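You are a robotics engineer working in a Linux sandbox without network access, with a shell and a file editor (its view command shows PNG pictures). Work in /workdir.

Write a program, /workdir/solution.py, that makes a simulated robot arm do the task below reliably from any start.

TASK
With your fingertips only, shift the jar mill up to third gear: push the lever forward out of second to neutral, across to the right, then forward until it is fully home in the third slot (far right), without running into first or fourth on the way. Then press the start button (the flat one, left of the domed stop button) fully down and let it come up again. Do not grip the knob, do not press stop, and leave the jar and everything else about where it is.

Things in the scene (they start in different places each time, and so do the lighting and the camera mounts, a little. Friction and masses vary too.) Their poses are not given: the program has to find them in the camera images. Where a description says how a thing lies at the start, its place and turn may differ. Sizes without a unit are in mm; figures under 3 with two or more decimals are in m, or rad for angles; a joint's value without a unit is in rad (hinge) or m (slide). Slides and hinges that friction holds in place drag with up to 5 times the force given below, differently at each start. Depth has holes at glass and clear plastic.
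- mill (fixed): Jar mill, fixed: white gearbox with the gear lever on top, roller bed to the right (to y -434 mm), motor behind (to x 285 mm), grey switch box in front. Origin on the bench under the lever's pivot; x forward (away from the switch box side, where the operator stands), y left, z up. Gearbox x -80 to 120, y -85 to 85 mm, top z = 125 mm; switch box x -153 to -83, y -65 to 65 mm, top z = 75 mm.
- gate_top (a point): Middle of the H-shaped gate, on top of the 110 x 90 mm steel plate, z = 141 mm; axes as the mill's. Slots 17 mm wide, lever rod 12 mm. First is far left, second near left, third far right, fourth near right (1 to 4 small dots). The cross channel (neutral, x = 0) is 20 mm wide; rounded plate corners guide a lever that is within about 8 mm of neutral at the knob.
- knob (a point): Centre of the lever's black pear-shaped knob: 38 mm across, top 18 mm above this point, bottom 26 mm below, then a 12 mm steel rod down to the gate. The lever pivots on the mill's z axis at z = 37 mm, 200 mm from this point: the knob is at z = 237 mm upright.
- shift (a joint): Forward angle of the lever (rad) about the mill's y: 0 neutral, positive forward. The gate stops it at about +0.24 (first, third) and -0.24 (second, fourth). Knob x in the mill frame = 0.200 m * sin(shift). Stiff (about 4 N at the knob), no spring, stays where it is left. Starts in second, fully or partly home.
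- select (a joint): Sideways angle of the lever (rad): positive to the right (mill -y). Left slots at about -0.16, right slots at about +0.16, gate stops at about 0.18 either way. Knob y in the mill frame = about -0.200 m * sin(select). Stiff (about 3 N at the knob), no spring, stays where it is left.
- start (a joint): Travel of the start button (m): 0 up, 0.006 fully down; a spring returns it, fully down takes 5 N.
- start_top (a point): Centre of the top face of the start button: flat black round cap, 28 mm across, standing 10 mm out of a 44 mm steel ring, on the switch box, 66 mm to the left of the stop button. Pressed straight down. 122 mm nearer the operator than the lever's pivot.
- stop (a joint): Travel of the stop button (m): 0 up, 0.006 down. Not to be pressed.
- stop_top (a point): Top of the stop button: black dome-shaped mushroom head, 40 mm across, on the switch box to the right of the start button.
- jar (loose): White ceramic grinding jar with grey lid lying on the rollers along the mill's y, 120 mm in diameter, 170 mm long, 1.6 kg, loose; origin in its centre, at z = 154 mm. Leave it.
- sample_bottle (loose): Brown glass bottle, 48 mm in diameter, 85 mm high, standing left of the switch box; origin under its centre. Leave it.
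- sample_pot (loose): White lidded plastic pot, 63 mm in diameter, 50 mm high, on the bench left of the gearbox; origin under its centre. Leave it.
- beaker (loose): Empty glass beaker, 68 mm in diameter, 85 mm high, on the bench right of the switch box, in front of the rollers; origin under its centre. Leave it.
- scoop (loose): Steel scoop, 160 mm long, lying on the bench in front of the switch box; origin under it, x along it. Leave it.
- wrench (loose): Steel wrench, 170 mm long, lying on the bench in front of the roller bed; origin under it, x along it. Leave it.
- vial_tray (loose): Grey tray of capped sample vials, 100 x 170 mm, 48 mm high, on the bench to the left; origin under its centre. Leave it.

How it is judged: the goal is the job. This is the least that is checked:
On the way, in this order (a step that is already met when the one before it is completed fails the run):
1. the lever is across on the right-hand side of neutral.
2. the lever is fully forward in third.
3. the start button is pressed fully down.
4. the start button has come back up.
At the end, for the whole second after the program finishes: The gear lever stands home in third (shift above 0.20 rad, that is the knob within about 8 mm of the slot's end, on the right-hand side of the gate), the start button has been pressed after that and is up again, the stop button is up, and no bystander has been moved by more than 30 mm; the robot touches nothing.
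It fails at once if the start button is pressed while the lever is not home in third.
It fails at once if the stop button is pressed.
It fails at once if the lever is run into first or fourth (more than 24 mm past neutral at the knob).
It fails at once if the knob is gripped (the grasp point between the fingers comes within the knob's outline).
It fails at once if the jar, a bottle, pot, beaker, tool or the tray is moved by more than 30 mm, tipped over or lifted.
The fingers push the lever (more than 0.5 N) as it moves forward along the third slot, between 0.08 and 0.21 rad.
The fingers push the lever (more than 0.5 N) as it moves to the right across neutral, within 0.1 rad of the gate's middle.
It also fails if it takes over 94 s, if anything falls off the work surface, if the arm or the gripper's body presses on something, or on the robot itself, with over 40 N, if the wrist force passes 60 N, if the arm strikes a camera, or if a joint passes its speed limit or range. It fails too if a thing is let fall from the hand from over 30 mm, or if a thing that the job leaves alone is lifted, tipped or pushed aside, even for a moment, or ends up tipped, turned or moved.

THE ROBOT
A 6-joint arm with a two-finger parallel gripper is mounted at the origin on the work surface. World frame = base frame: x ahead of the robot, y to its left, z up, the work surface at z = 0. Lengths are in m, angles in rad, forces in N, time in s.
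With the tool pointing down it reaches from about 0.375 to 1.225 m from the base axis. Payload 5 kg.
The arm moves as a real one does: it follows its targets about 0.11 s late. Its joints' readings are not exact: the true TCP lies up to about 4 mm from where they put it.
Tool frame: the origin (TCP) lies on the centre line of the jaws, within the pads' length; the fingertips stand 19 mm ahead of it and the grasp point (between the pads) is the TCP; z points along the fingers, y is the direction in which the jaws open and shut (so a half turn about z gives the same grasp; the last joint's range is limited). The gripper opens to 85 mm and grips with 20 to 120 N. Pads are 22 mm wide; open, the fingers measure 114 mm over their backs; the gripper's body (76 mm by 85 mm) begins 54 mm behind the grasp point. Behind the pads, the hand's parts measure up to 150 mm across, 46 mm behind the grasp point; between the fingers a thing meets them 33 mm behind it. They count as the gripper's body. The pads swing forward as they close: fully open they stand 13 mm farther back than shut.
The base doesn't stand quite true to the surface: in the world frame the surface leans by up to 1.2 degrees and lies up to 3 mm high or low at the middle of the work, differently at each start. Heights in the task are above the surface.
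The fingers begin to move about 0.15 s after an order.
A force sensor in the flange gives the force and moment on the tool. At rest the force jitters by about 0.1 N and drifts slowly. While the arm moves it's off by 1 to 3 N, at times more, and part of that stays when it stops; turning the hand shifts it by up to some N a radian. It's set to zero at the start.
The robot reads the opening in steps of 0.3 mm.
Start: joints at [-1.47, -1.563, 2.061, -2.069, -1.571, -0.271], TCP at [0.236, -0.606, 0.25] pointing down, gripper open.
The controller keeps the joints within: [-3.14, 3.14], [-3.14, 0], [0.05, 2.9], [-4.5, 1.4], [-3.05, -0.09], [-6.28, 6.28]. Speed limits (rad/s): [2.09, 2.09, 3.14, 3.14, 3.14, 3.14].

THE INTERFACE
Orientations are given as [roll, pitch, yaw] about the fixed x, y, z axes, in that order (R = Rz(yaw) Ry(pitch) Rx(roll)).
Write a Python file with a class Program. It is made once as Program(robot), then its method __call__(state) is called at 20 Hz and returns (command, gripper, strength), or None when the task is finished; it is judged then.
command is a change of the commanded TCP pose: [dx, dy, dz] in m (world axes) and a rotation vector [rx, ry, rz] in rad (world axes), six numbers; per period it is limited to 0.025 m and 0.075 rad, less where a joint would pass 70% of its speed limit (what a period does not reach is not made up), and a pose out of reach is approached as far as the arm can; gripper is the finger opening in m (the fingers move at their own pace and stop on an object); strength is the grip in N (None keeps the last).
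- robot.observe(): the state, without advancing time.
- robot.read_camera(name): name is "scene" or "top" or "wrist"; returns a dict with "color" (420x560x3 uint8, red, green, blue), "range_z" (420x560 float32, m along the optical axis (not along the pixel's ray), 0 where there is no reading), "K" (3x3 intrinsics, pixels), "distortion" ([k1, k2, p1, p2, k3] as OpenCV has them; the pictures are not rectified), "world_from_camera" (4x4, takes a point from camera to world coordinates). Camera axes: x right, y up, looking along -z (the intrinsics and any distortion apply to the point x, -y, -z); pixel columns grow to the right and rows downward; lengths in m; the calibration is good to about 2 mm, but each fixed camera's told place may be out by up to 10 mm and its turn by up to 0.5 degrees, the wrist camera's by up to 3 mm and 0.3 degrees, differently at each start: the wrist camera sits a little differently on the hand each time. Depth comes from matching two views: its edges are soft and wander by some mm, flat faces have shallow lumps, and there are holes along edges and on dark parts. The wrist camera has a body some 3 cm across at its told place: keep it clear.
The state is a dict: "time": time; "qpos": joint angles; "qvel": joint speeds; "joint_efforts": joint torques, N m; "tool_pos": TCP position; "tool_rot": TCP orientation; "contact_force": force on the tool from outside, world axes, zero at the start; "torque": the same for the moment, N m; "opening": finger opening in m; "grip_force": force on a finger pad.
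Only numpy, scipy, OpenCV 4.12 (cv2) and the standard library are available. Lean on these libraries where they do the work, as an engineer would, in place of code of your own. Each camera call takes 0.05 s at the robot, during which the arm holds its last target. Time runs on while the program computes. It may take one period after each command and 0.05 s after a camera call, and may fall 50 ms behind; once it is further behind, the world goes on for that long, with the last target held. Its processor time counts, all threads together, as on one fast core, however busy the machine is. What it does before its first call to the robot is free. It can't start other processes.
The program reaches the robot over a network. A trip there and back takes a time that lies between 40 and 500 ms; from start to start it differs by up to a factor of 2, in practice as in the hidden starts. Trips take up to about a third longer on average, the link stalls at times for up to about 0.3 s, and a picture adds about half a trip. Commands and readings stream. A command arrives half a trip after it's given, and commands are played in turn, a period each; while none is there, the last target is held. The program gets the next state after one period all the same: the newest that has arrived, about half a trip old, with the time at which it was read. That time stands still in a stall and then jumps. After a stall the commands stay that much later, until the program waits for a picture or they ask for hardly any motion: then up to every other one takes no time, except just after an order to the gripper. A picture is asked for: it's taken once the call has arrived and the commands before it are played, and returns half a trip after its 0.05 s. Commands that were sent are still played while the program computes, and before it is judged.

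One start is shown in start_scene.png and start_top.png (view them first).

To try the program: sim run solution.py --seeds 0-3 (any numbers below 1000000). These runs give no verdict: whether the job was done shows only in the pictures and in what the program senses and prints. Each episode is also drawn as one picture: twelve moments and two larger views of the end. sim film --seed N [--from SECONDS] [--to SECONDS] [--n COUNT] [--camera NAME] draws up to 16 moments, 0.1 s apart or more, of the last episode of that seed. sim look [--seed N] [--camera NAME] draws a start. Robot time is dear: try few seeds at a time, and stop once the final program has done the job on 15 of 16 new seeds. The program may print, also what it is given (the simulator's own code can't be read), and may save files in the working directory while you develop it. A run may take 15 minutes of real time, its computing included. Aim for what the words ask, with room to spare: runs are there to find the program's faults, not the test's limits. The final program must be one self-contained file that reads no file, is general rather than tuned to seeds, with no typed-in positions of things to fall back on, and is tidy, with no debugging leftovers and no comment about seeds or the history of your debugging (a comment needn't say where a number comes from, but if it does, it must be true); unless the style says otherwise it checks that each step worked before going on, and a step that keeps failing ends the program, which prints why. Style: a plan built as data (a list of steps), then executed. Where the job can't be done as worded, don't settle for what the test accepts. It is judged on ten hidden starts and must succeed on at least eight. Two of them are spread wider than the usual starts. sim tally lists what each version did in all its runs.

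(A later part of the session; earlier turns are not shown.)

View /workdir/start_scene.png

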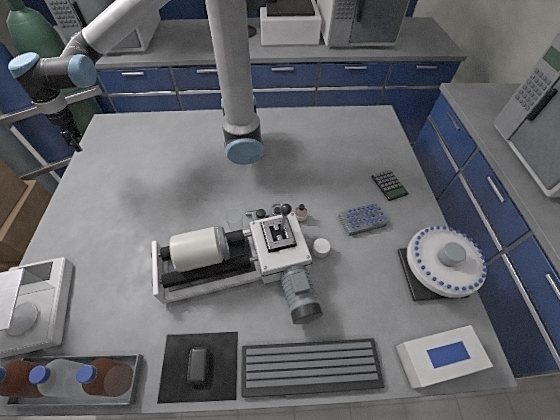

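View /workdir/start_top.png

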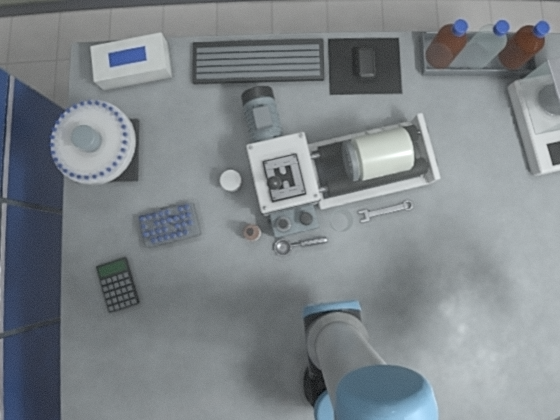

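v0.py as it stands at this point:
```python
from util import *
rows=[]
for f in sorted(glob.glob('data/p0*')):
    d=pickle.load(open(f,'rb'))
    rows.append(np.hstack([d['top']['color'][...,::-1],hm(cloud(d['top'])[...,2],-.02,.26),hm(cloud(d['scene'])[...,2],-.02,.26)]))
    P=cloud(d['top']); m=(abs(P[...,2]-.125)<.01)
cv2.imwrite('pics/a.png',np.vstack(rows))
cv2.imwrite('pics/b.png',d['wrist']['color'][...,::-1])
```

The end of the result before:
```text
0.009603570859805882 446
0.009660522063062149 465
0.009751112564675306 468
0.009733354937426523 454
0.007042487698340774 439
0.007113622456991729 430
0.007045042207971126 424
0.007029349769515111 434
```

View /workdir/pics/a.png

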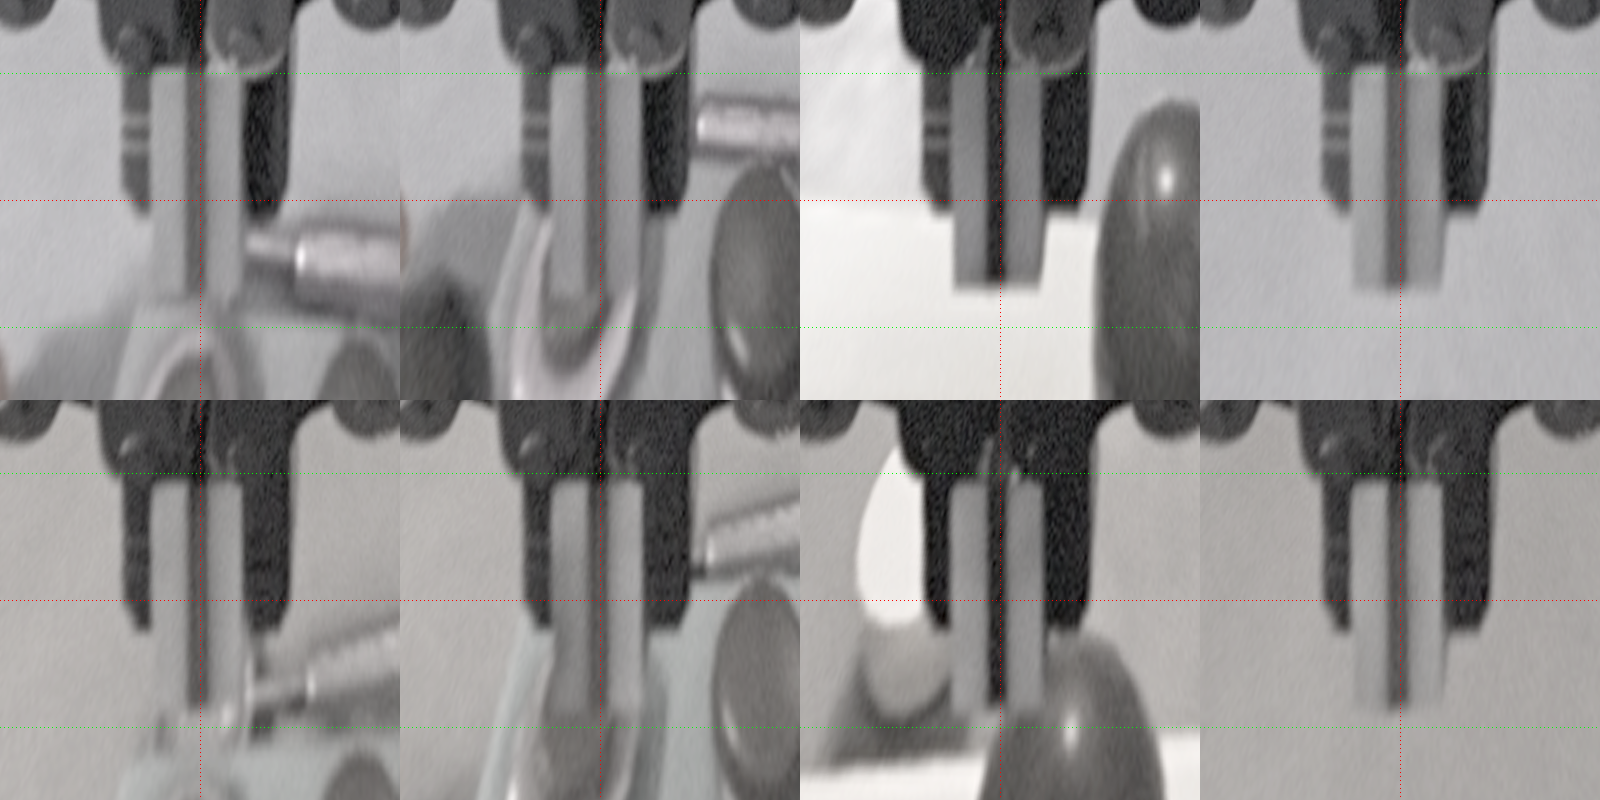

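```bash
cd /workdir; cat > solution.py <<'E'
"""Shift the jar mill from second into third with the shut fingertips, then press start.

The top camera finds the mill roughly. The wrist camera then measures the gate, the knob and the
start button, and does so again after every push to check it. The job itself is the list PLAN.
Units are m, rad, N and s. Points are in the mill's frame unless said otherwise.
"""
from collections import namedtuple

import cv2
import numpy as np
from scipy.optimize import least_squares
from scipy.spatial.transform import Rotation

X, Y, Z = np.eye(3)

# The mill.
GEARBOX_Z = 0.125
GATE_Z = 0.141
PIVOT = np.array([0.0, 0.0, 0.037])
LEVER_LENGTH = 0.200
KNOB_RADIUS = 0.019
KNOB_DOME = 0.018
SLOT_END = LEVER_LENGTH * np.sin(0.24)
SLOT_SIDE = LEVER_LENGTH * np.sin(0.16)
START_TOP = np.array([-0.122, 0.033, 0.097])
START_TRAVEL = 0.006
START_FORCE = 5.0
# The mill from above: a band of heights, and the areas (x0, x1, y0, y1) that lie in it.
MILL_RELIEF = [
    ((0.105, 0.155), [(-0.08, 0.12, -0.085, 0.085)]),                             # gearbox
    ((0.06, 0.11), [(-0.153, -0.083, -0.065, 0.065)]),                            # switch box
    ((0.03, 0.23), [(-0.03, 0.07, -0.42, -0.10), (0.13, 0.27, -0.03, 0.03)]),     # rollers, motor
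    ((-0.02, 0.02), [(-0.08, 0.12, 0.095, 0.125), (-0.19, -0.163, -0.065, 0.065)]),  # bench
]

# The hand and how it is used.
PAD_HALF_WIDTH = 0.011
TIP_LENGTH = 0.019
GRIP = 60.0
VIEWPOINT = np.array([-0.07, 0.02, 0.36])  # TCP place with gate, knob and start button in view
CLEAR_Z = 0.30                             # TCP height at which the fingertips clear the knob
STANDOFF = 0.010
FORCE_LIMIT = 40.0                         # a push is given up at this force
BUMP_LIMIT = 12.0                          # a move through free space is given up at this force
PERIOD = 0.05
ATTEMPTS = 3
DEADLINE = 80.0                            # no attempt is begun later than this


class StepFailed(Exception):
    """A step did not work; the message says why."""


class Frame(namedtuple("Frame", "rotation origin")):
    """A pose in the world."""

    def to_world(self, points):
        return points @ self.rotation.as_matrix().T + self.origin

    def to_local(self, points):
        return (points - self.origin) @ self.rotation.as_matrix()


# ---------------------------------------------------------------------------------------- vision

class Picture:
    """One camera reading: a grey image and a cloud of world points."""
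    FLIP = np.diag([1.0, -1.0, -1.0])

    def __init__(self, reading, shift=0.0):
        pose = np.asarray(reading["world_from_camera"], float)
        self.camera = Frame(Rotation.from_matrix(pose[:3, :3] @ self.FLIP), pose[:3, 3] + shift)
        self.lens = np.asarray(reading["K"], float), np.asarray(reading["distortion"], float)
        self.grey = cv2.cvtColor(reading["color"], cv2.COLOR_RGB2GRAY).astype(np.float32)
        self.has_depth = reading["range_z"] > 0
        if not self.has_depth.any():
            raise StepFailed("the camera gives no depth")
        pixels = np.argwhere(self.has_depth)[:, None, ::-1].astype(np.float32)
        rays = cv2.convertPointsToHomogeneous(cv2.undistortPoints(pixels, *self.lens))[:, 0]
        self.points = self.camera.to_world(rays * reading["range_z"][self.has_depth, None])

    def sample(self, image, grid):
        """The image's values where a 2-D grid of world points shows in it; 0 outside."""
        local = self.camera.to_local(grid.reshape(-1, 3))
        pixels = cv2.projectPoints(local, np.zeros(3), np.zeros(3), *self.lens)[0]
        pixels = pixels.reshape(*grid.shape[:2], 2).astype(np.float32)
        return cv2.remap(image, pixels, None, cv2.INTER_LINEAR)


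def fit_plane(points, tolerances, what):
    """Robust fit of z = slope . (x, y) + level; returns (slope, level)."""
    if len(points) < 200:
        raise StepFailed(f"the {what} is not in view")
    design = np.c_[points[:, :2], np.ones(len(points))]
    plane = np.array([0.0, 0.0, np.median(points[:, 2])])
    for tolerance in tolerances:
        near = abs(design @ plane - points[:, 2]) < tolerance
        plane = np.linalg.lstsq(design[near], points[near, 2], rcond=None)[0]
    return plane[:2], plane[2]


def centred_grid(half_x, half_y, cell):
    """Coordinates of a raster around 0, with x down the rows and y along the columns."""
    nx, ny = round(half_x / cell), round(half_y / cell)
    return np.mgrid[-nx:nx + 1, -ny:ny + 1] * cell


def find_mill(picture):
    """Rough mill frame: the place and turn at which MILL_RELIEF best fits the height map."""
    cell, corner, shape = 0.008, np.array([0.1, -0.8]), (150, 200)
    points = picture.points
    slope, level = fit_plane(points[abs(points[:, 2]) < 0.04][::20], (0.02, 0.01, 0.005), "bench")
    heights = points[:, 2] - points[:, :2] @ slope - level
    cells = np.round((points[:, :2] - corner) / cell).astype(int)
    inside = ((cells >= 0) & (cells < shape)).all(axis=1)
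    relief = np.full(shape, -1.0)
    np.maximum.at(relief, tuple(cells[inside].T), heights[inside])
    bands = [np.float32((relief > low) & (relief < high)) for (low, high), _ in MILL_RELIEF]
    u, v = centred_grid(0.44, 0.44, cell)

    def match(yaw):
        x, y = np.cos(yaw) * u + np.sin(yaw) * v, np.cos(yaw) * v - np.sin(yaw) * u
        fit = 0.0
        for band, (_, areas) in zip(bands, MILL_RELIEF):
            part = np.float32(sum((x > a) & (x < b) & (y > c) & (y < d) for a, b, c, d in areas))
            fit = fit + cv2.filter2D(band, -1, part / part.sum(), borderType=cv2.BORDER_CONSTANT)
        return fit.max() / len(bands), yaw, np.unravel_index(fit.argmax(), shape)

    _, yaw, _ = max(map(match, np.radians(np.arange(-180, 180, 10))))
    score, yaw, index = max(map(match, yaw + np.radians(np.arange(-6, 7, 2))))
    if score < 0.7:
        raise StepFailed(f"nothing on the bench has the mill's shape (best fit {score:.2f})")
    place = corner + cell * np.array(index)
    return Frame(Rotation.from_rotvec(yaw * Z), np.r_[place, place @ slope + level])


def gate_pattern(cell):
    """The gate from above: a bright plate with a dark rim and a dark H."""
    x, y = abs(centred_grid(0.057, 0.047, cell))
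    in_plate = np.minimum(0.055 - x, 0.045 - y)
    in_window = np.minimum(0.031 - x, 0.025 - y)
    in_tongue = 0.008 - np.hypot(np.maximum(0.018 - x, 0.0), y)
    in_steel = np.minimum(in_plate, np.maximum(-in_window, in_tongue))
    return np.float32(np.clip(0.5 + in_steel / cell, 0.0, 1.0))


def refine_mill(picture, mill):
    """Exact mill frame: height and lean from the gearbox top, place and turn from the gate."""
    points = mill.to_local(picture.points)
    x, y, z = points.T
    lid = ((abs(x - 0.02) < 0.09) & (abs(y) < 0.078) & ((abs(x) > 0.066) | (abs(y) > 0.056))
           & (abs(z - GEARBOX_Z) < 0.035))
    slope, level = fit_plane(points[lid], (0.008, 0.003, 0.002), "gearbox top")
    lean = Rotation.from_rotvec([slope[1], -slope[0], 0.0])
    plate = Frame(mill.rotation * lean, mill.to_world((level + GATE_Z - GEARBOX_Z) * Z))

    cell = 0.001
    u, v = centred_grid(0.095, 0.085, cell)
    grid = plate.to_world(np.dstack([u, v, np.zeros_like(u)]))
    unhidden = np.ones_like(picture.grey)
    unhidden[picture.has_depth] = z < level + 0.025
    visible = picture.sample(cv2.erode(unhidden, np.ones((7, 7))), grid) > 0.99
    image = picture.sample(picture.grey, grid)
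    pattern = gate_pattern(cell)
    column, row = cv2.minMaxLoc(cv2.matchTemplate(image, pattern, cv2.TM_CCOEFF_NORMED))[3]
    try:
        score, warp = cv2.findTransformECC(
            pattern, image, np.float32([[1, 0, column], [0, 1, row]]), cv2.MOTION_EUCLIDEAN,
            (cv2.TERM_CRITERIA_COUNT | cv2.TERM_CRITERIA_EPS, 80, 1e-5), np.uint8(visible), 3)
    except cv2.error:
        raise StepFailed("the gate is not recognised") from None
    if score < 0.6:
        raise StepFailed(f"the gate is not recognised (fit {score:.2f})")
    middle = warp @ [pattern.shape[1] // 2, pattern.shape[0] // 2, 1.0]
    centre = plate.to_world(np.array([u[0, 0] + cell * middle[1], v[0, 0] + cell * middle[0], 0.0]))
    rotation = plate.rotation * Rotation.from_rotvec(np.arctan2(warp[0, 1], warp[0, 0]) * Z)
    return Frame(rotation, centre - rotation.apply(GATE_Z * Z))


def find_knob(picture, mill):
    """The knob's centre, from a sphere fitted to its dome."""
    points = mill.to_local(picture.points)
    beyond = np.linalg.norm(points - PIVOT, axis=1) - LEVER_LENGTH
    dome = points[(abs(points[:, 0]) < 0.075) & (abs(points[:, 1]) < 0.06)
                  & (beyond > 0.005) & (beyond < 0.03)]
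    if len(dome) < 100:
        raise StepFailed("the knob is not in view")
    centre = least_squares(lambda c: np.linalg.norm(dome - c, axis=1) - KNOB_DOME,
                           np.median(dome, axis=0) - 0.012 * Z, loss="soft_l1", f_scale=0.0005).x
    if abs(np.linalg.norm(centre - PIVOT) - LEVER_LENGTH) > 0.006:
        raise StepFailed("what looks like the knob is not at the lever's end")
    return centre


def find_start_top(picture, mill):
    """The centre of the start button's cap, which must be up."""
    points = mill.to_local(picture.points)
    offset = points - START_TOP
    cap = points[(np.hypot(offset[:, 0], offset[:, 1]) < 0.025)
                 & (abs(offset[:, 2]) < START_TRAVEL / 2)]
    if len(cap) < 60:
        raise StepFailed("the start button is not seen standing up")
    return np.r_[cv2.minEnclosingCircle(np.float32(1000 * cap[:, :2]))[0], 1000 * np.median(cap[:, 2])] / 1000


def find_camera_error(picture, tool):
    """The wrist camera's true place less its told place, across the tool, in tool axes.

    The side of the shut pads is a flat face with a dark seam down its middle, at a known place.
    """
    x, y, z = tool.to_local(picture.points).T
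    on_face = (abs(x - PAD_HALF_WIDTH) < 0.008) & (abs(y) < 0.004) & (abs(z + 0.003) < 0.01)
    if on_face.sum() < 50:
        raise StepFailed("the shut fingertips are not in view")
    face = np.median(x[on_face])
    cell = 0.00025
    along, across = centred_grid(0.005, 0.014, cell)
    grid = tool.to_world(np.dstack([np.full_like(along, face), across, along - 0.008]))
    from_seam = abs(centred_grid(0.005, 0.009, cell)[1])
    pads = np.float32((from_seam > 0.0015) & (from_seam < 0.007))
    fit = cv2.matchTemplate(picture.sample(picture.grey, grid), pads, cv2.TM_CCOEFF_NORMED)[0]
    if fit.max() < 0.4:
        raise StepFailed("the seam between the pads is not recognised")
    seam = (fit.argmax() - len(fit) // 2) * cell
    return np.array([PAD_HALF_WIDTH - face, -seam, 0.0])


# ---------------------------------------------------------------------------------------- motion

class Arm:
    """Moves in world coordinates, as generators that yield one command per period."""

    def __init__(self, state):
        self.state = state
        self.target = self.pose
        self.force_zero = np.zeros(3)

    @property
    def pose(self):
        return Frame(Rotation.from_euler("xyz", self.state["tool_rot"]),
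                     np.array(self.state["tool_pos"]))

    @property
    def force(self):
        return self.state["contact_force"] - self.force_zero

    def command(self, change):
        """Send one change of pose, then hold for as long as the readings are stalled."""
        self.target = Frame(Rotation.from_rotvec(change[3:]) * self.target.rotation,
                            self.target.origin + change[:3])
        yield change

    def move(self, place, speed, rotation=None, limit=np.inf):
        """A smooth straight move that peaks at the speed; fails if the force passes the limit."""
        turn = np.zeros(3) if rotation is None else (rotation * self.target.rotation.inv()).as_rotvec()
        way = place - self.target.origin
        length = np.linalg.norm(way)
        duration = max(np.pi / 2 * length / speed, np.linalg.norm(turn), 2.2 * np.sqrt(length), 0.2)
        phase = np.linspace(0.0, np.pi, int(duration / PERIOD) + 2)
        for share in np.diff(-np.cos(phase) / 2):
            if np.linalg.norm(self.force) > limit:
                raise StepFailed(f"the hand met a force of over {limit:.0f} N")
            yield from self.command(share * np.r_[way, turn])

    def settle(self):
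        """Wait until the readings show the arm at rest, on its target if it gets there."""
        begun = self.state["time"]
        while self.state["time"] - begun < 1.5:
            yield np.zeros(6)
            there = np.linalg.norm(self.pose.origin - self.target.origin) < 0.0005
            if there and np.max(np.abs(self.state["qvel"])) < 0.004:
                return

    def rest(self):
        """Come to rest in free space and take the readings there as the new zero."""
        yield from self.settle()
        self.force_zero = np.array(self.state["contact_force"])

    def creep(self, direction, speed, force, distance):
        """Edge along until the force resists; returns whether it did within the distance."""
        read_at = None
        while -self.force @ direction < force:
            if distance <= 0:
                yield from self.settle()
                return -self.force @ direction >= force
            stalled, read_at = self.state["time"] == read_at, self.state["time"]
            stride = 0.0 if stalled else speed * PERIOD
            distance -= stride
            yield from self.command(np.r_[stride * direction, np.zeros(3)])
        return True


# --------------------------------------------------------------------------------------- the job

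class Job:
    """The actions that the plan is made of, and what they have found out so far."""

    def __init__(self, robot, arm):
        self.robot, self.arm = robot, arm
        self.mill = self.knob = self.picture = self.camera_error = None

    def go(self, point, speed, heading=None, limit=np.inf):
        """Move the TCP to a point; a heading turns the tool's x axis, fingers down."""
        rotation = None
        if heading is not None:
            rotation = self.mill.rotation * Rotation.from_euler("xyz", [np.pi, 0.0, heading])
        yield from self.arm.move(self.mill.to_world(point), speed, rotation, limit)

    def rise(self):
        """Go straight up until the fingertips clear everything on the mill."""
        place = self.arm.target.origin
        if place[2] < CLEAR_Z:
            yield from self.arm.move(np.r_[place[:2], CLEAR_Z], 0.25)

    def descend_to(self, point, heading):
        """Come down from above to a free point and rest there."""
        yield from self.go(np.r_[point[:2], CLEAR_Z], 0.3, heading)
        yield from self.go(point, 0.15, limit=BUMP_LIMIT)
        yield from self.arm.rest()

    def survey(self):
        """Find the mill with the top camera."""
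        self.mill = find_mill(Picture(self.robot.read_camera("top")))
        yield from self.rise()

    def inspect(self):
        """Measure the mill and the knob with the wrist camera."""
        yield from self.rise()
        yield from self.go(VIEWPOINT, 0.4, heading=0.0)
        yield from self.arm.rest()
        reading, tool = self.robot.read_camera("wrist"), self.arm.pose
        if self.camera_error is None:
            self.camera_error = find_camera_error(Picture(reading), tool)
        self.picture = Picture(reading, tool.rotation.apply(self.camera_error))
        self.mill = refine_mill(self.picture, self.mill)
        self.knob = find_knob(self.picture, self.mill)

    def push(self, axis, goal, seat=False):
        """Push the knob with the side of the fingertips until knob . axis = goal.

        With seat, go on from there until the end of the slot is felt.
        """
        way = (goal - self.knob @ axis) * axis
        direction = axis if seat or way @ axis > 0 else -axis
        end = self.knob + way
        end[2] = PIVOT[2] + np.sqrt(LEVER_LENGTH ** 2 - end[:2] @ end[:2])
        # The touched side of the knob rises as the lever tilts; the fingers rise with it.
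        end[2] += KNOB_RADIUS * np.linalg.norm(way) / LEVER_LENGTH
        to_tcp = 0.003 * Z - (KNOB_RADIUS + PAD_HALF_WIDTH) * direction
        ahead = self.mill.rotation.apply(direction)
        yield from self.descend_to(self.knob + to_tcp - STANDOFF * direction,
                                   np.arctan2(axis[1], axis[0]))
        yield from self.go(self.knob + to_tcp - 0.002 * direction, 0.03, limit=FORCE_LIMIT)
        yield from self.go(end + to_tcp, 0.03, limit=FORCE_LIMIT)
        drag = -self.arm.force @ ahead
        seated = seat and (yield from self.arm.creep(ahead, 0.003, min(drag + 7.0, FORCE_LIMIT), 0.012))
        if not seat:
            yield from self.arm.settle()
        yield from self.arm.move(self.arm.target.origin - STANDOFF * ahead, 0.04)
        if seat and not seated:
            raise StepFailed("the end of the slot was not felt")
        yield from self.inspect()

    def press(self):
        """Press the start button until it bottoms, let it go and see that it is up again."""
        down = self.mill.rotation.apply(-Z)
        touch = find_start_top(self.picture, self.mill) + TIP_LENGTH * Z
        yield from self.descend_to(touch + STANDOFF * Z, 0.0)
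        if not (yield from self.arm.creep(down, 0.006, 1.5, 2 * STANDOFF)):
            raise StepFailed("the start button was not felt")
        if not (yield from self.arm.creep(down, 0.002, 2 * START_FORCE, 1.5 * START_TRAVEL)):
            raise StepFailed("the start button did not bottom")
        yield from self.arm.settle()
        yield from self.go(touch + STANDOFF * Z, 0.04)
        yield from self.inspect()
        find_start_top(self.picture, self.mill)

    def check_lever(self, gear):
        """Fail unless the knob was last seen within the gear's bounds."""
        x, y = self.knob[:2]
        if not (gear.x[0] < x < gear.x[1] and gear.y[0] < y < gear.y[1]):
            raise StepFailed(f"the lever is not {gear.name}: "
                             f"knob at x {1000 * x:.0f} mm, y {1000 * y:.0f} mm")


Gear = namedtuple("Gear", "name x y")
LEFT = (SLOT_SIDE - 0.009, SLOT_SIDE + 0.009)
RIGHT = (-SLOT_SIDE - 0.009, -SLOT_SIDE + 0.007)
SECOND = Gear("in second", (-SLOT_END - 0.006, 0.0), LEFT)
NEUTRAL_LEFT = Gear("in neutral", (-0.004, 0.004), LEFT)
NEUTRAL_RIGHT = Gear("on the right of neutral", (-0.012, 0.012), RIGHT)
THIRD = Gear("home in third", (SLOT_END - 0.004, SLOT_END + 0.006), RIGHT)

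# A step runs its action with its arguments; the lever must then be seen in the step's gear.
Step = namedtuple("Step", "name action arguments gear")
PLAN = [
    Step("find the mill", Job.survey, {}, None),
    Step("find the lever", Job.inspect, {}, SECOND),
    Step("push forward to neutral", Job.push, dict(axis=X, goal=0.0), NEUTRAL_LEFT),
    Step("push across to the right", Job.push, dict(axis=-Y, goal=SLOT_SIDE), NEUTRAL_RIGHT),
    Step("push home into third", Job.push, dict(axis=X, goal=SLOT_END - 0.004, seat=True), THIRD),
    Step("press start", Job.press, {}, THIRD),
]


class Program:
    def __init__(self, robot):
        self.arm = Arm(robot.observe())
        self.job = Job(robot, self.arm)
        self.commands = self.execute(PLAN)

    def __call__(self, state):
        self.arm.state = state
        command = next(self.commands, None)
        return None if command is None else (command, 0.0, GRIP)

    def execute(self, plan):
        for step in plan:
            if not (yield from self.carry_out(step)):
                print(f"Stopped: could not {step.name}.")
                return
        print("Done: the lever is home in third and start has been pressed and is up again.")

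    def carry_out(self, step):
        """Try a step until it works, looking afresh before each new try; returns whether it did."""
        for attempt in range(ATTEMPTS):
            if self.arm.state["time"] > DEADLINE:
                print(f"{step.name}: out of time")
                break
            try:
                if attempt and self.job.knob is not None:
                    yield from self.job.inspect()
                yield from step.action(self.job, **step.arguments)
                if step.gear:
                    self.job.check_lever(step.gear)
                return True
            except StepFailed as reason:
                print(f"{step.name}, attempt {attempt + 1}: {reason}")
                yield from self.job.rise()
        return False
E
cat > devtail.py <<'E'

import pickle
_P=Program
_ecc=cv2.findTransformECC
_last={}
def _e(*a):
    r=_ecc(*a); _last['ecc']=r[0]; return r
cv2.findTransformECC=_e
_fk=find_knob
def find_knob(p,m):
    k=_fk(p,m)
    try: s=(find_start_top(p,m)*1e3).round(1)
    except StepFailed: s=None
    print('t %.1f ecc %.2f'%(_last['t'],_last['ecc']),'mill',(m.origin*1e3).round(1),m.rotation.as_euler('xyz',degrees=True).round(2),'knob',(k*1e3).round(1),'start',s)
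    return k
class _R:
    def __init__(s,r): s.r=r; s.p=[]
    def observe(s): return s.r.observe()
    def read_camera(s,n):
        c=s.r.read_camera(n); s.p.append(dict(c,st=_last['st'])); return c
class Program(_P):
    def __init__(s,r):
        s.rr=_R(r); super().__init__(s.rr); s.log=[]
    def __call__(s,st):
        _last['t']=st['time']; _last['st']=st
        c=super().__call__(st); m=s.job.mill
        if m is not None:
            s.log.append(np.r_[st['time'],m.to_local(s.arm.target.origin)*1e3,m.to_local(st['tool_pos'])*1e3,m.rotation.inv().apply(s.arm.force),st['opening']*1e3])
        if c is None:
            n='data/r_%d.pkl'%int(abs(s.rr.p[0]['world_from_camera'][0][3])*1e6)
            print(n,'camerr',s.job.camera_error)
            pickle.dump(dict(log=np.array(s.log),p=s.rr.p),open(n,'wb'))
        return c
E
cat > t1.py <<'E'
from solution import *
import glob,pickle,time
np.set_printoptions(precision=2,suppress=True,linewidth=200)
e=cv2.findTransformECC
def _e(*a):
    r=e(*a); print('ecc %.2f'%r[0],end=' '); return r
cv2.findTransformECC=_e
for f in sorted(glob.glob('data/p1*')):
    d=pickle.load(open(f,'rb')); t=time.process_time(); m0=find_mill(Picture(d['top'])); print(m0.origin,m0.rotation.as_euler('xyz',degrees=True),time.process_time()-t)
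    for c in d['v'][:3]:
        t=time.process_time()
        tool=Arm(c['st']).pose; ce=find_camera_error(Picture(c),tool); p=Picture(c,tool.rotation.apply(ce)); m=m0
        for i in range(2):
            m=refine_mill(p,m); k=find_knob(p,m)
            try: s=find_start_top(p,m)*1e3
            except StepFailed: s=None
            print(ce*1e3,m.to_world(GATE_Z*Z)*1e3,m.rotation.as_euler('xyz',degrees=True),k*1e3,m.to_world(k)*1e3,s,round(time.process_time()-t,2))
E
python3 t1.py
```

```text
[0.63 0.1  0.  ] [0. 0. 2.] 0.73720267
ecc 0.94 [1.4  0.75 0.  ] [618.41 104.29 140.41] [ 0.7  -0.62  2.73] [-41.8   31.94 230.58] [574.22 133.07 229.91] [-124.27   31.42   96.52] 0.39
ecc 0.94 [1.4  0.75 0.  ] [618.42 104.31 140.39] [ 0.68 -0.67  2.7 ] [-41.74  31.87 230.65] [574.22 133.07 229.91] [-124.3    31.27   96.65] 0.57
ecc 0.92 [1.34 0.75 0.  ] [618.91 103.78 140.44] [ 0.76 -0.7   2.71] [-41.64  32.07 231.03] [574.76 132.59 230.38] [-112.64   37.59   95.72] 0.37
ecc 0.92 [1.34 0.75 0.  ] [618.91 103.77 140.47] [ 0.7  -0.7   2.71] [-41.63  31.97 231.05] [574.76 132.59 230.38] [-112.65   37.64   95.72] 0.54
ecc 0.85 [1.25 0.75 0.  ] [618.87 103.85 140.66] [ 0.71 -0.9   2.67] [-41.62  31.62 230.95] [574.46 132.32 230.32] [-122.23   31.01   96.68] 0.46
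ecc 0.85 [1.25 0.75 0.  ] [618.86 103.85 140.65] [ 0.62 -0.94  2.65] [-41.56  31.46 231.04] [574.46 132.32 230.32] [-122.2    31.57   96.81] 0.88
[0.62 0.15 0.01] [ 0.  0. -2.] 0.8450405390000002
ecc 0.88 [3.96 0.5  0.  ] [610.63 148.67 137.43] [ 0.83  0.26 -2.45] [-20.79  30.63 234.83] [591.53 178.78 231.79] [-122.79   32.55   96.54] 0.41
ecc 0.88 [3.96 0.5  0.  ] [610.64 148.64 137.46] [ 0.89  0.23 -2.45] [-20.77  30.74 234.79] [591.53 178.78 231.79] [-122.82   32.53   96.53] 0.71
ecc 0.87 [3.89 0.5  0.  ] [611.1  148.33 137.83] [ 0.84  0.25 -2.47] [-20.76  30.64 234.83] [592.04 178.45 232.19] [-125.66   31.74   96.27] 0.4
ecc 0.87 [3.89 0.5  0.  ] [611.1  148.33 137.82] [ 0.87  0.22 -2.44] [-20.69  30.72 234.83] [592.04 178.45 232.19] [-125.66   31.79   96.31] 0.74
ecc 0.86 [3.95 0.5  0.  ] [609.76 148.63 137.92] [ 0.95  0.34 -2.53] [-20.09  30.63 234.99] [591.53 178.53 232.52] [-122.55   31.31   96.63] 0.38
ecc 0.86 [3.95 0.5  0.  ] [609.76 148.62 137.93] [ 0.97  0.33 -2.5 ] [-20.07  30.69 234.97] [591.53 178.53 232.52] [-122.55   31.38   96.63] 0.59
```

```bash
cd /workdir; python3 - <<'E'
s=open('solution.py').read()
a=s.index("    return np.r_[cv2.minEnclosingCircle"); b=s.index("\n",a)
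s=s[:a]+"    return np.median(cap, axis=0)"+s[b:]
open('solution.py','w').write(s)
E
cat > plot.py <<'E'
import pickle,sys,numpy as np,cv2
ims=[]
for f in sys.argv[1:]:
    L=pickle.load(open(f,'rb'))['log']; im=np.full((330,1700,3),255,np.uint8); t=(L[:,0]-5)*28
    for v in range(-30,31,10): cv2.line(im,(0,165-v*5),(1700,165-v*5),(210,)*3); cv2.putText(im,str(v),(0,165-v*5),0,.4,(0,0,0))
    for s in range(5,70,5): cv2.line(im,((s-5)*28,0),((s-5)*28,330),(210,)*3); cv2.putText(im,str(s),((s-5)*28,328),0,.4,(0,0,0))
    for i,c in zip((7,8,9),((0,0,255),(0,160,0),(255,0,0))): cv2.polylines(im,[np.int32(np.c_[t,165-L[:,i]*5])],False,c)
    cv2.putText(im,f,(40,14),0,.5,(0,0,0)); im[-1]=0; ims.append(im)
cv2.imwrite('pics/f.png',np.vstack(ims))
E
cat solution.py devtail.py > dev.py; sim run dev.py --seeds 3; python3 plot.py data/r_375642.pkl
python3 -c "
import pickle,numpy as np
np.set_printoptions(precision=2,suppress=True,linewidth=200,threshold=99999)
L=pickle.load(open('data/r_375642.pkl','rb'))['log']; k=(np.linalg.norm(L[:,7:10],axis=1)>1.)&(L[:,6]<255); print(L[k][::2])"
```

View /workdir/pics/f.png

```text
seed 3: ran (29.19 s, 0.44 s of it while the program computed)
  peaks (forces smoothed over 0.04 s; joint_speed as a share of its limit): {'wrist_N': 11.69, 'joint_speed': 0.4}
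  printed:
    t 5.2 ecc 0.93 mill [619.7 106.1  -0.9] [ 0.73 -0.67  2.78] knob [-41.   32.4 230.9] start [-121.4   32.3   96.7]
    t 13.2 ecc 0.89 mill [619.6 106.   -1. ] [ 0.66 -0.72  2.73] knob [ -5.2  32.1 235.5] start [-121.    31.5   96.6]
    push forward to neutral, attempt 1: the lever is not in neutral: knob at x -5 mm, y 32 mm
    t 14.4 ecc 0.89 mill [619.7 105.9  -1.1] [ 0.64 -0.74  2.73] knob [ -5.2  31.9 235.4] start [-121.1   32.4   96.7]
    t 20.4 ecc 0.89 mill [619.6 106.   -1.1] [ 0.68 -0.72  2.73] knob [ -5.4  31.9 235.4] start [-120.7   31.3   96.7]
    push forward to neutral, attempt 2: the lever is not in neutral: knob at x -5 mm, y 32 mm
    t 21.2 ecc 0.89 mill [619.7 106.   -1. ] [ 0.66 -0.73  2.7 ] knob [ -5.3  31.9 235.5] start [-120.3   31.4   96.7]
    t 27.2 ecc 0.89 mill [619.6 106.1  -1.1] [ 0.7  -0.71  2.72] knob [ -5.2  32.  235.4] start [-121.    31.3   96.9]
    push forward to neutral, attempt 3: the lever is not in neutral: knob at x -5 mm, y 32 mm
    Stopped: could not push forward to neutral.
    data/r_375642.pkl camerr [0.00127147 0.00075    0.        ]
seed 3 drawn, picture: /workdir/pics/film_7_3.png
1 run
[[   1.11 -416.1  -687.51  299.83 -416.12 -687.41  250.67    0.07    0.     -1.01   85.41]
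 [   7.32  -80.96   32.45  233.86  -80.96   32.45  251.04   -0.65    0.51    0.82    0.  ]
 [   7.42  -80.96   32.45  233.86  -80.99   32.44  240.7    -0.15    1.18   -0.03    0.  ]
 [   7.68  -80.96   32.45  233.86  -81.02   32.45  233.88   -0.27    0.81    1.15    0.  ]
 [   8.4   -71.72   32.45  234.08  -77.02   32.44  233.87   -0.89   -0.48   -0.16    0.  ]
 [   8.55  -69.02   32.45  234.54  -73.83   32.44  233.87   -0.53   -0.04   -1.01    0.  ]
 [   8.66  -67.17   32.45  234.86  -73.02   32.45  233.87   -0.76    0.71   -0.88    0.  ]
 [   8.78  -65.03   32.45  235.23  -72.47   32.45  233.95   -1.      0.89   -0.85    0.  ]
 [   8.87  -62.64   32.45  235.64  -71.78   32.46  234.05   -1.15    0.32   -1.26    0.  ]
 [   8.97  -60.03   32.45  236.08  -70.66   32.45  234.26   -1.19    0.21   -0.99    0.  ]
 [   9.09  -57.27   32.45  236.56  -68.81   32.48  234.61   -4.52    1.23    2.91   -0.  ]
 [   9.18  -54.4    32.45  237.05  -67.29   32.51  234.92   -7.05    1.49    5.89   -0.  ]
 [   9.29  -51.48   32.45  237.55  -64.81   32.54  235.44   -9.31    1.66    7.86   -0.  ]
 [   9.38  -48.55   32.45  238.06  -62.6    32.54  235.85   -9.17    1.67    7.16   -0.  ]
 [   9.48  -45.68   32.45  238.55  -60.     32.55  236.3    -8.76    1.26    7.98   -0.  ]
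 [   9.57  -42.92   32.45  239.02  -57.72   32.54  236.68   -8.1     1.03    7.66   -0.  ]
 [   9.65  -40.32   32.45  239.47  -55.35   32.53  237.07   -8.34    1.3     6.19   -0.  ]
 [   9.72  -37.92   32.45  239.88  -53.18   32.53  237.44   -8.06    1.29    6.65   -0.  ]
 [   9.88  -35.78   32.45  240.25  -48.79   32.52  238.19   -8.11    1.26    6.54   -0.  ]
 [   9.97  -33.93   32.45  240.57  -45.93   32.52  238.69   -7.68    1.47    5.84   -0.  ]
 [  10.03  -32.41   32.45  240.83  -44.29   32.52  238.98   -7.63    2.19    5.58   -0.  ]
 [  10.16  -31.24   32.45  241.03  -40.97   32.52  239.55   -7.13    1.36    5.74   -0.  ]
 [  10.3   -30.45   32.45  241.16  -37.61   32.51  240.11   -7.28    0.65    5.74   -0.  ]
 [  10.4   -30.05   32.45  241.23  -35.92   32.51  240.36   -7.13    1.38    4.53   -0.  ]
 [  10.51  -30.     32.45  241.24  -34.16   32.51  240.64   -7.08    1.24    4.71   -0.  ]
 [  10.61  -30.     32.45  241.24  -32.69   32.51  240.86   -6.42    0.93    3.68   -0.  ]
 [  10.71  -30.     32.45  241.24  -31.54   32.51  241.02   -6.23    0.97    3.54   -0.  ]
 [  10.77  -30.     32.45  241.24  -31.03   32.5   241.1    -6.25    0.85    2.98   -0.  ]
 [  10.89  -30.     32.45  241.24  -30.4    32.51  241.18   -6.25    0.84    2.83   -0.  ]
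 [  11.    -31.46   32.45  241.24  -30.24   32.5   241.2    -5.92    0.97    3.03   -0.  ]
 [  11.08  -35.     32.45  241.24  -30.22   32.51  241.21   -5.93    1.11    2.8    -0.  ]
 [  11.19  -38.54   32.45  241.24  -30.22   32.51  241.2    -6.2     1.39    3.29   -0.  ]
 [  11.28  -40.     32.45  241.24  -30.21   32.51  241.2    -6.41    0.95    3.16   -0.  ]
 [  11.37  -39.94   32.51  245.98  -30.22   32.5   241.22   -6.2     1.26    3.39   -0.  ]
 [  11.49  -39.8    32.67  258.69  -31.39   32.45  241.18   -4.67    0.34    1.19   -0.  ]
 [  11.6   -39.6    32.88  275.34  -34.51   32.45  241.14   -0.58   -0.17   -1.19    0.  ]
 [  11.73  -39.36   33.15  296.2   -38.51   32.46  241.23   -0.16    0.52   -1.11    0.  ]
 [  11.82  -39.3    33.21  300.93  -39.78   32.47  241.94   -0.14    0.25   -2.08    0.  ]
 [  11.92  -41.36   32.32  304.89  -40.11   32.54  246.88    0.66    0.48   -1.83    0.  ]
 [  16.7   -45.17   31.94  238.38  -45.31   31.95  238.6    -0.76   -0.32    1.19    0.  ]
 [  17.87  -30.     31.94  237.92  -34.46   31.95  238.21   -1.13    0.87   -0.2     0.  ]
 [  17.98  -30.     31.94  237.92  -31.73   31.96  238.06   -3.37    0.52    2.96   -0.  ]
 [  18.07  -30.     31.94  237.92  -30.57   31.97  238.01   -5.18    0.33    5.05   -0.  ]
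 [  18.17  -30.38   31.94  237.92  -30.15   31.99  238.04   -5.35    0.85    5.39   -0.  ]
 [  18.26  -33.09   31.94  237.92  -30.1    32.    238.05   -5.68    0.94    5.33   -0.  ]
 [  18.38  -36.91   31.94  237.92  -30.1    32.    238.04   -5.27    0.96    5.23   -0.  ]
 [  18.48  -39.62   31.94  237.92  -30.09   32.01  238.04   -5.49    0.78    5.02   -0.  ]
 [  18.57  -39.99   31.95  239.    -30.14   32.    238.04   -5.42    0.95    5.3    -0.  ]
 [  18.68  -39.88   32.04  247.2   -30.74   31.93  238.04   -4.29    0.91    3.89   -0.  ]
 [  18.77  -39.7    32.2   261.4   -32.8    31.95  237.97   -1.47    0.04    0.95   -0.  ]
 [  19.18  -39.7    32.44  302.26  -40.09   32.05  245.97    0.07   -0.48   -1.44    0.  ]
 [  23.21  -45.3    31.93  238.47  -45.27   31.92  254.87    0.15   -0.3     1.54    0.  ]
 [  23.32  -45.3    31.93  238.47  -45.41   31.94  243.95    1.06   -0.58    0.76    0.  ]
 [  24.71  -30.     31.93  237.94  -33.09   31.94  238.17   -1.91   -0.31    1.88   -0.  ]
 [  24.79  -30.     31.93  237.94  -31.29   31.95  238.07   -4.81    0.68    3.71   -0.  ]
 [  24.84  -30.     31.93  237.94  -30.65   31.96  238.05   -5.02    1.1     4.18   -0.  ]
 [  24.93  -30.38   31.93  237.94  -30.19   31.98  238.04   -5.8     0.98    5.13   -0.  ]
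 [  25.1   -33.09   31.93  237.94  -30.09   31.99  238.06   -6.06    1.2     5.5    -0.  ]
 [  25.21  -36.91   31.93  237.94  -30.09   31.99  238.06   -6.17    0.73    5.42   -0.  ]
 [  25.31  -39.62   31.93  237.94  -30.1    31.99  238.06   -6.24    1.08    5.2    -0.  ]
 [  25.38  -39.99   31.94  239.02  -30.21   31.98  238.07   -5.45    1.32    4.86   -0.  ]
 [  25.48  -39.88   32.04  247.2   -31.47   31.94  238.03   -3.55   -0.06    3.3    -0.  ]
 [  25.93  -39.19   32.66  301.19  -40.11   32.01  243.66    0.33   -0.19   -1.31    0.  ]
 [  26.01  -41.26   31.81  305.13  -39.97   32.11  252.79    0.08    0.96   -2.57    0.  ]]
```

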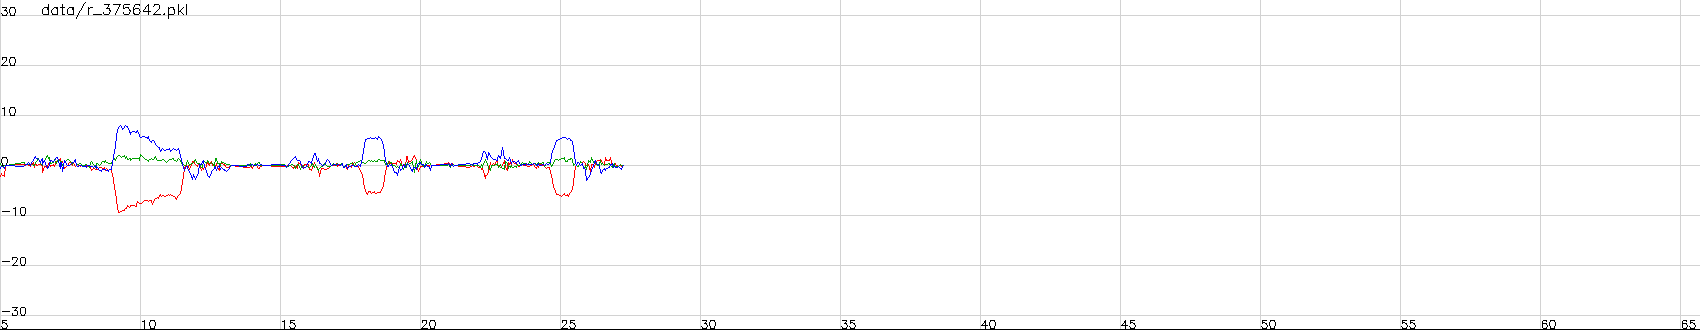

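```bash
cd /workdir; python3 - <<'E'
s=open('solution.py').read()
s=s.replace("""        if not seat:
            yield from self.arm.settle()
""","""        for i in range(5):
            for j in range(16): yield np.zeros(6)
            r,tool=self.robot.read_camera('wrist'),self.arm.pose
            p=Picture(r,tool.rotation.apply(self.camera_error))
            try: g=self.mill.to_local(refine_mill(p,self.mill).to_world(GATE_Z*Z))*1e3
            except StepFailed as e: g=np.zeros(3)
            T=tool.to_local(p.points); k=(abs(T[:,1])<.01)&(abs(T[:,2]+.028)<.005)&(abs(T[:,0]-.011)<.008)
            p.points=p.points[T[:,0]>.017]
            print('tcp',(self.mill.to_local(tool.origin)*1e3).round(1),'F',self.arm.force.round(1),'gate',g.round(1),'knob',(find_knob(p,self.mill)*1e3).round(1),'finger',np.median(T[k,0]).round(4))
            yield from self.arm.move(self.arm.target.origin - .002 * ahead, 0.04)
        global DEADLINE; DEADLINE=0
        raise StepFailed('probe')
""")
open('probe2.py','w').write(s+open('devtail.py').read().replace("print('t %","str('t %") .replace("'data/r_","'data/p2_").replace("str('t %","(lambda *a:0)('t %"))
E
sim run probe2.py --seeds 3; python3 -c "
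import pickle,cv2,numpy as np
p=pickle.load(open('data/p2_375642.pkl','rb'))['p']
cv2.imwrite('pics/a.png',np.hstack([cv2.resize(p[i]['color'][90:370,100:380,::-1],None,fx=2,fy=2,interpolation=cv2.INTER_CUBIC) for i in (2,4,6)]))"
```

View /workdir/pics/a.png

```text
seed 3: ran (20.68 s, 0.59 s of it while the program computed)
  peaks (forces smoothed over 0.04 s; joint_speed as a share of its limit): {'wrist_N': 11.69, 'joint_speed': 0.4}
  printed:
    tcp [-30.2  32.5 241.2] F [-6.5  0.6  3.1] gate [  1.   -0.7 141.3] knob [ -4.4  31.2 235.7] finger 0.0119
    tcp [-32.2  32.5 241.1] F [-3.3  0.3 -0. ] gate [  0.9  -0.8 141.3] knob [ -4.4  31.1 235.7] finger 0.0118
    tcp [-34.1  32.5 241.2] F [-1.2  0.5 -1.4] gate [  0.9  -0.7 141.3] knob [ -4.4  31.1 235.7] finger 0.0118
    tcp [-36.   32.5 241.2] F [ 0.3  0.6 -0.6] gate [  0.8  -0.8 141.3] knob [ -4.4  31.1 235.7] finger 0.0118
    tcp [-38.   32.4 241.2] F [-0.3  0.7 -0.4] gate [  0.8  -0.8 141.3] knob [ -4.5  31.1 235.7] finger 0.0118
    push forward to neutral, attempt 1: probe
    push forward to neutral: out of time
    Stopped: could not push forward to neutral.
    data/p2_375642.pkl camerr [0.00127147 0.00075    0.        ]
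seed 3 drawn, picture: /workdir/pics/film_8_3.png
1 run
```

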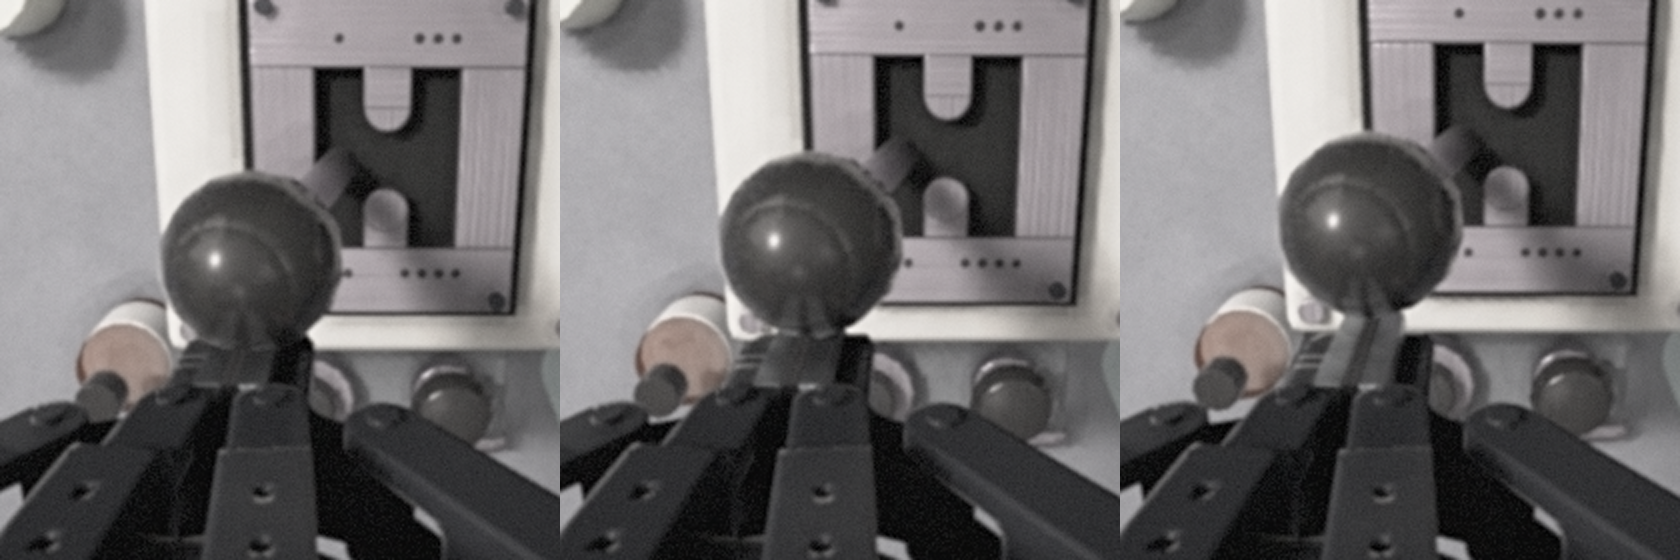

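```bash
cd /workdir; python3 -c "
import pickle,cv2,numpy as np
from solution import *
p=pickle.load(open('data/p2_375642.pkl','rb'))['p']
cv2.imwrite('pics/a.png',np.hstack([cv2.resize(np.uint8(np.clip(p[i]['color'][225:315,175:270,::-1]*2.,0,255)),None,fx=6,fy=6,interpolation=cv2.INTER_CUBIC) for i in (2,3,6)]))
for c in p[2:]:
    T=Arm(c['st']).pose.to_local(Picture(c).points)*1e3
    print([ (round(float(np.median(T[k,0])),1) if (k:=(abs(T[:,1])<5)&(abs(T[:,2]-z)<1.5)&(T[:,0]<14)&(T[:,0]>0)).any() else None) for z in range(-24,6,3)])
"
```

View /workdir/pics/a.png

```text
[8.4, 7.0, 9.4, 9.6, 9.5, 10.2, 10.0, 9.1, None, None]
[8.1, 7.7, 9.3, 9.5, 9.5, 9.6, 10.0, 9.9, None, None]
[7.1, 7.1, 9.2, 9.5, 9.5, 9.5, 9.7, 9.9, 9.9, None]
[7.9, 7.0, 9.3, 9.6, 9.6, 9.5, 9.5, 9.7, 10.0, 10.2]
[8.1, 7.8, 9.3, 9.5, 9.4, 9.4, 9.6, 9.6, 9.7, 9.8]
```

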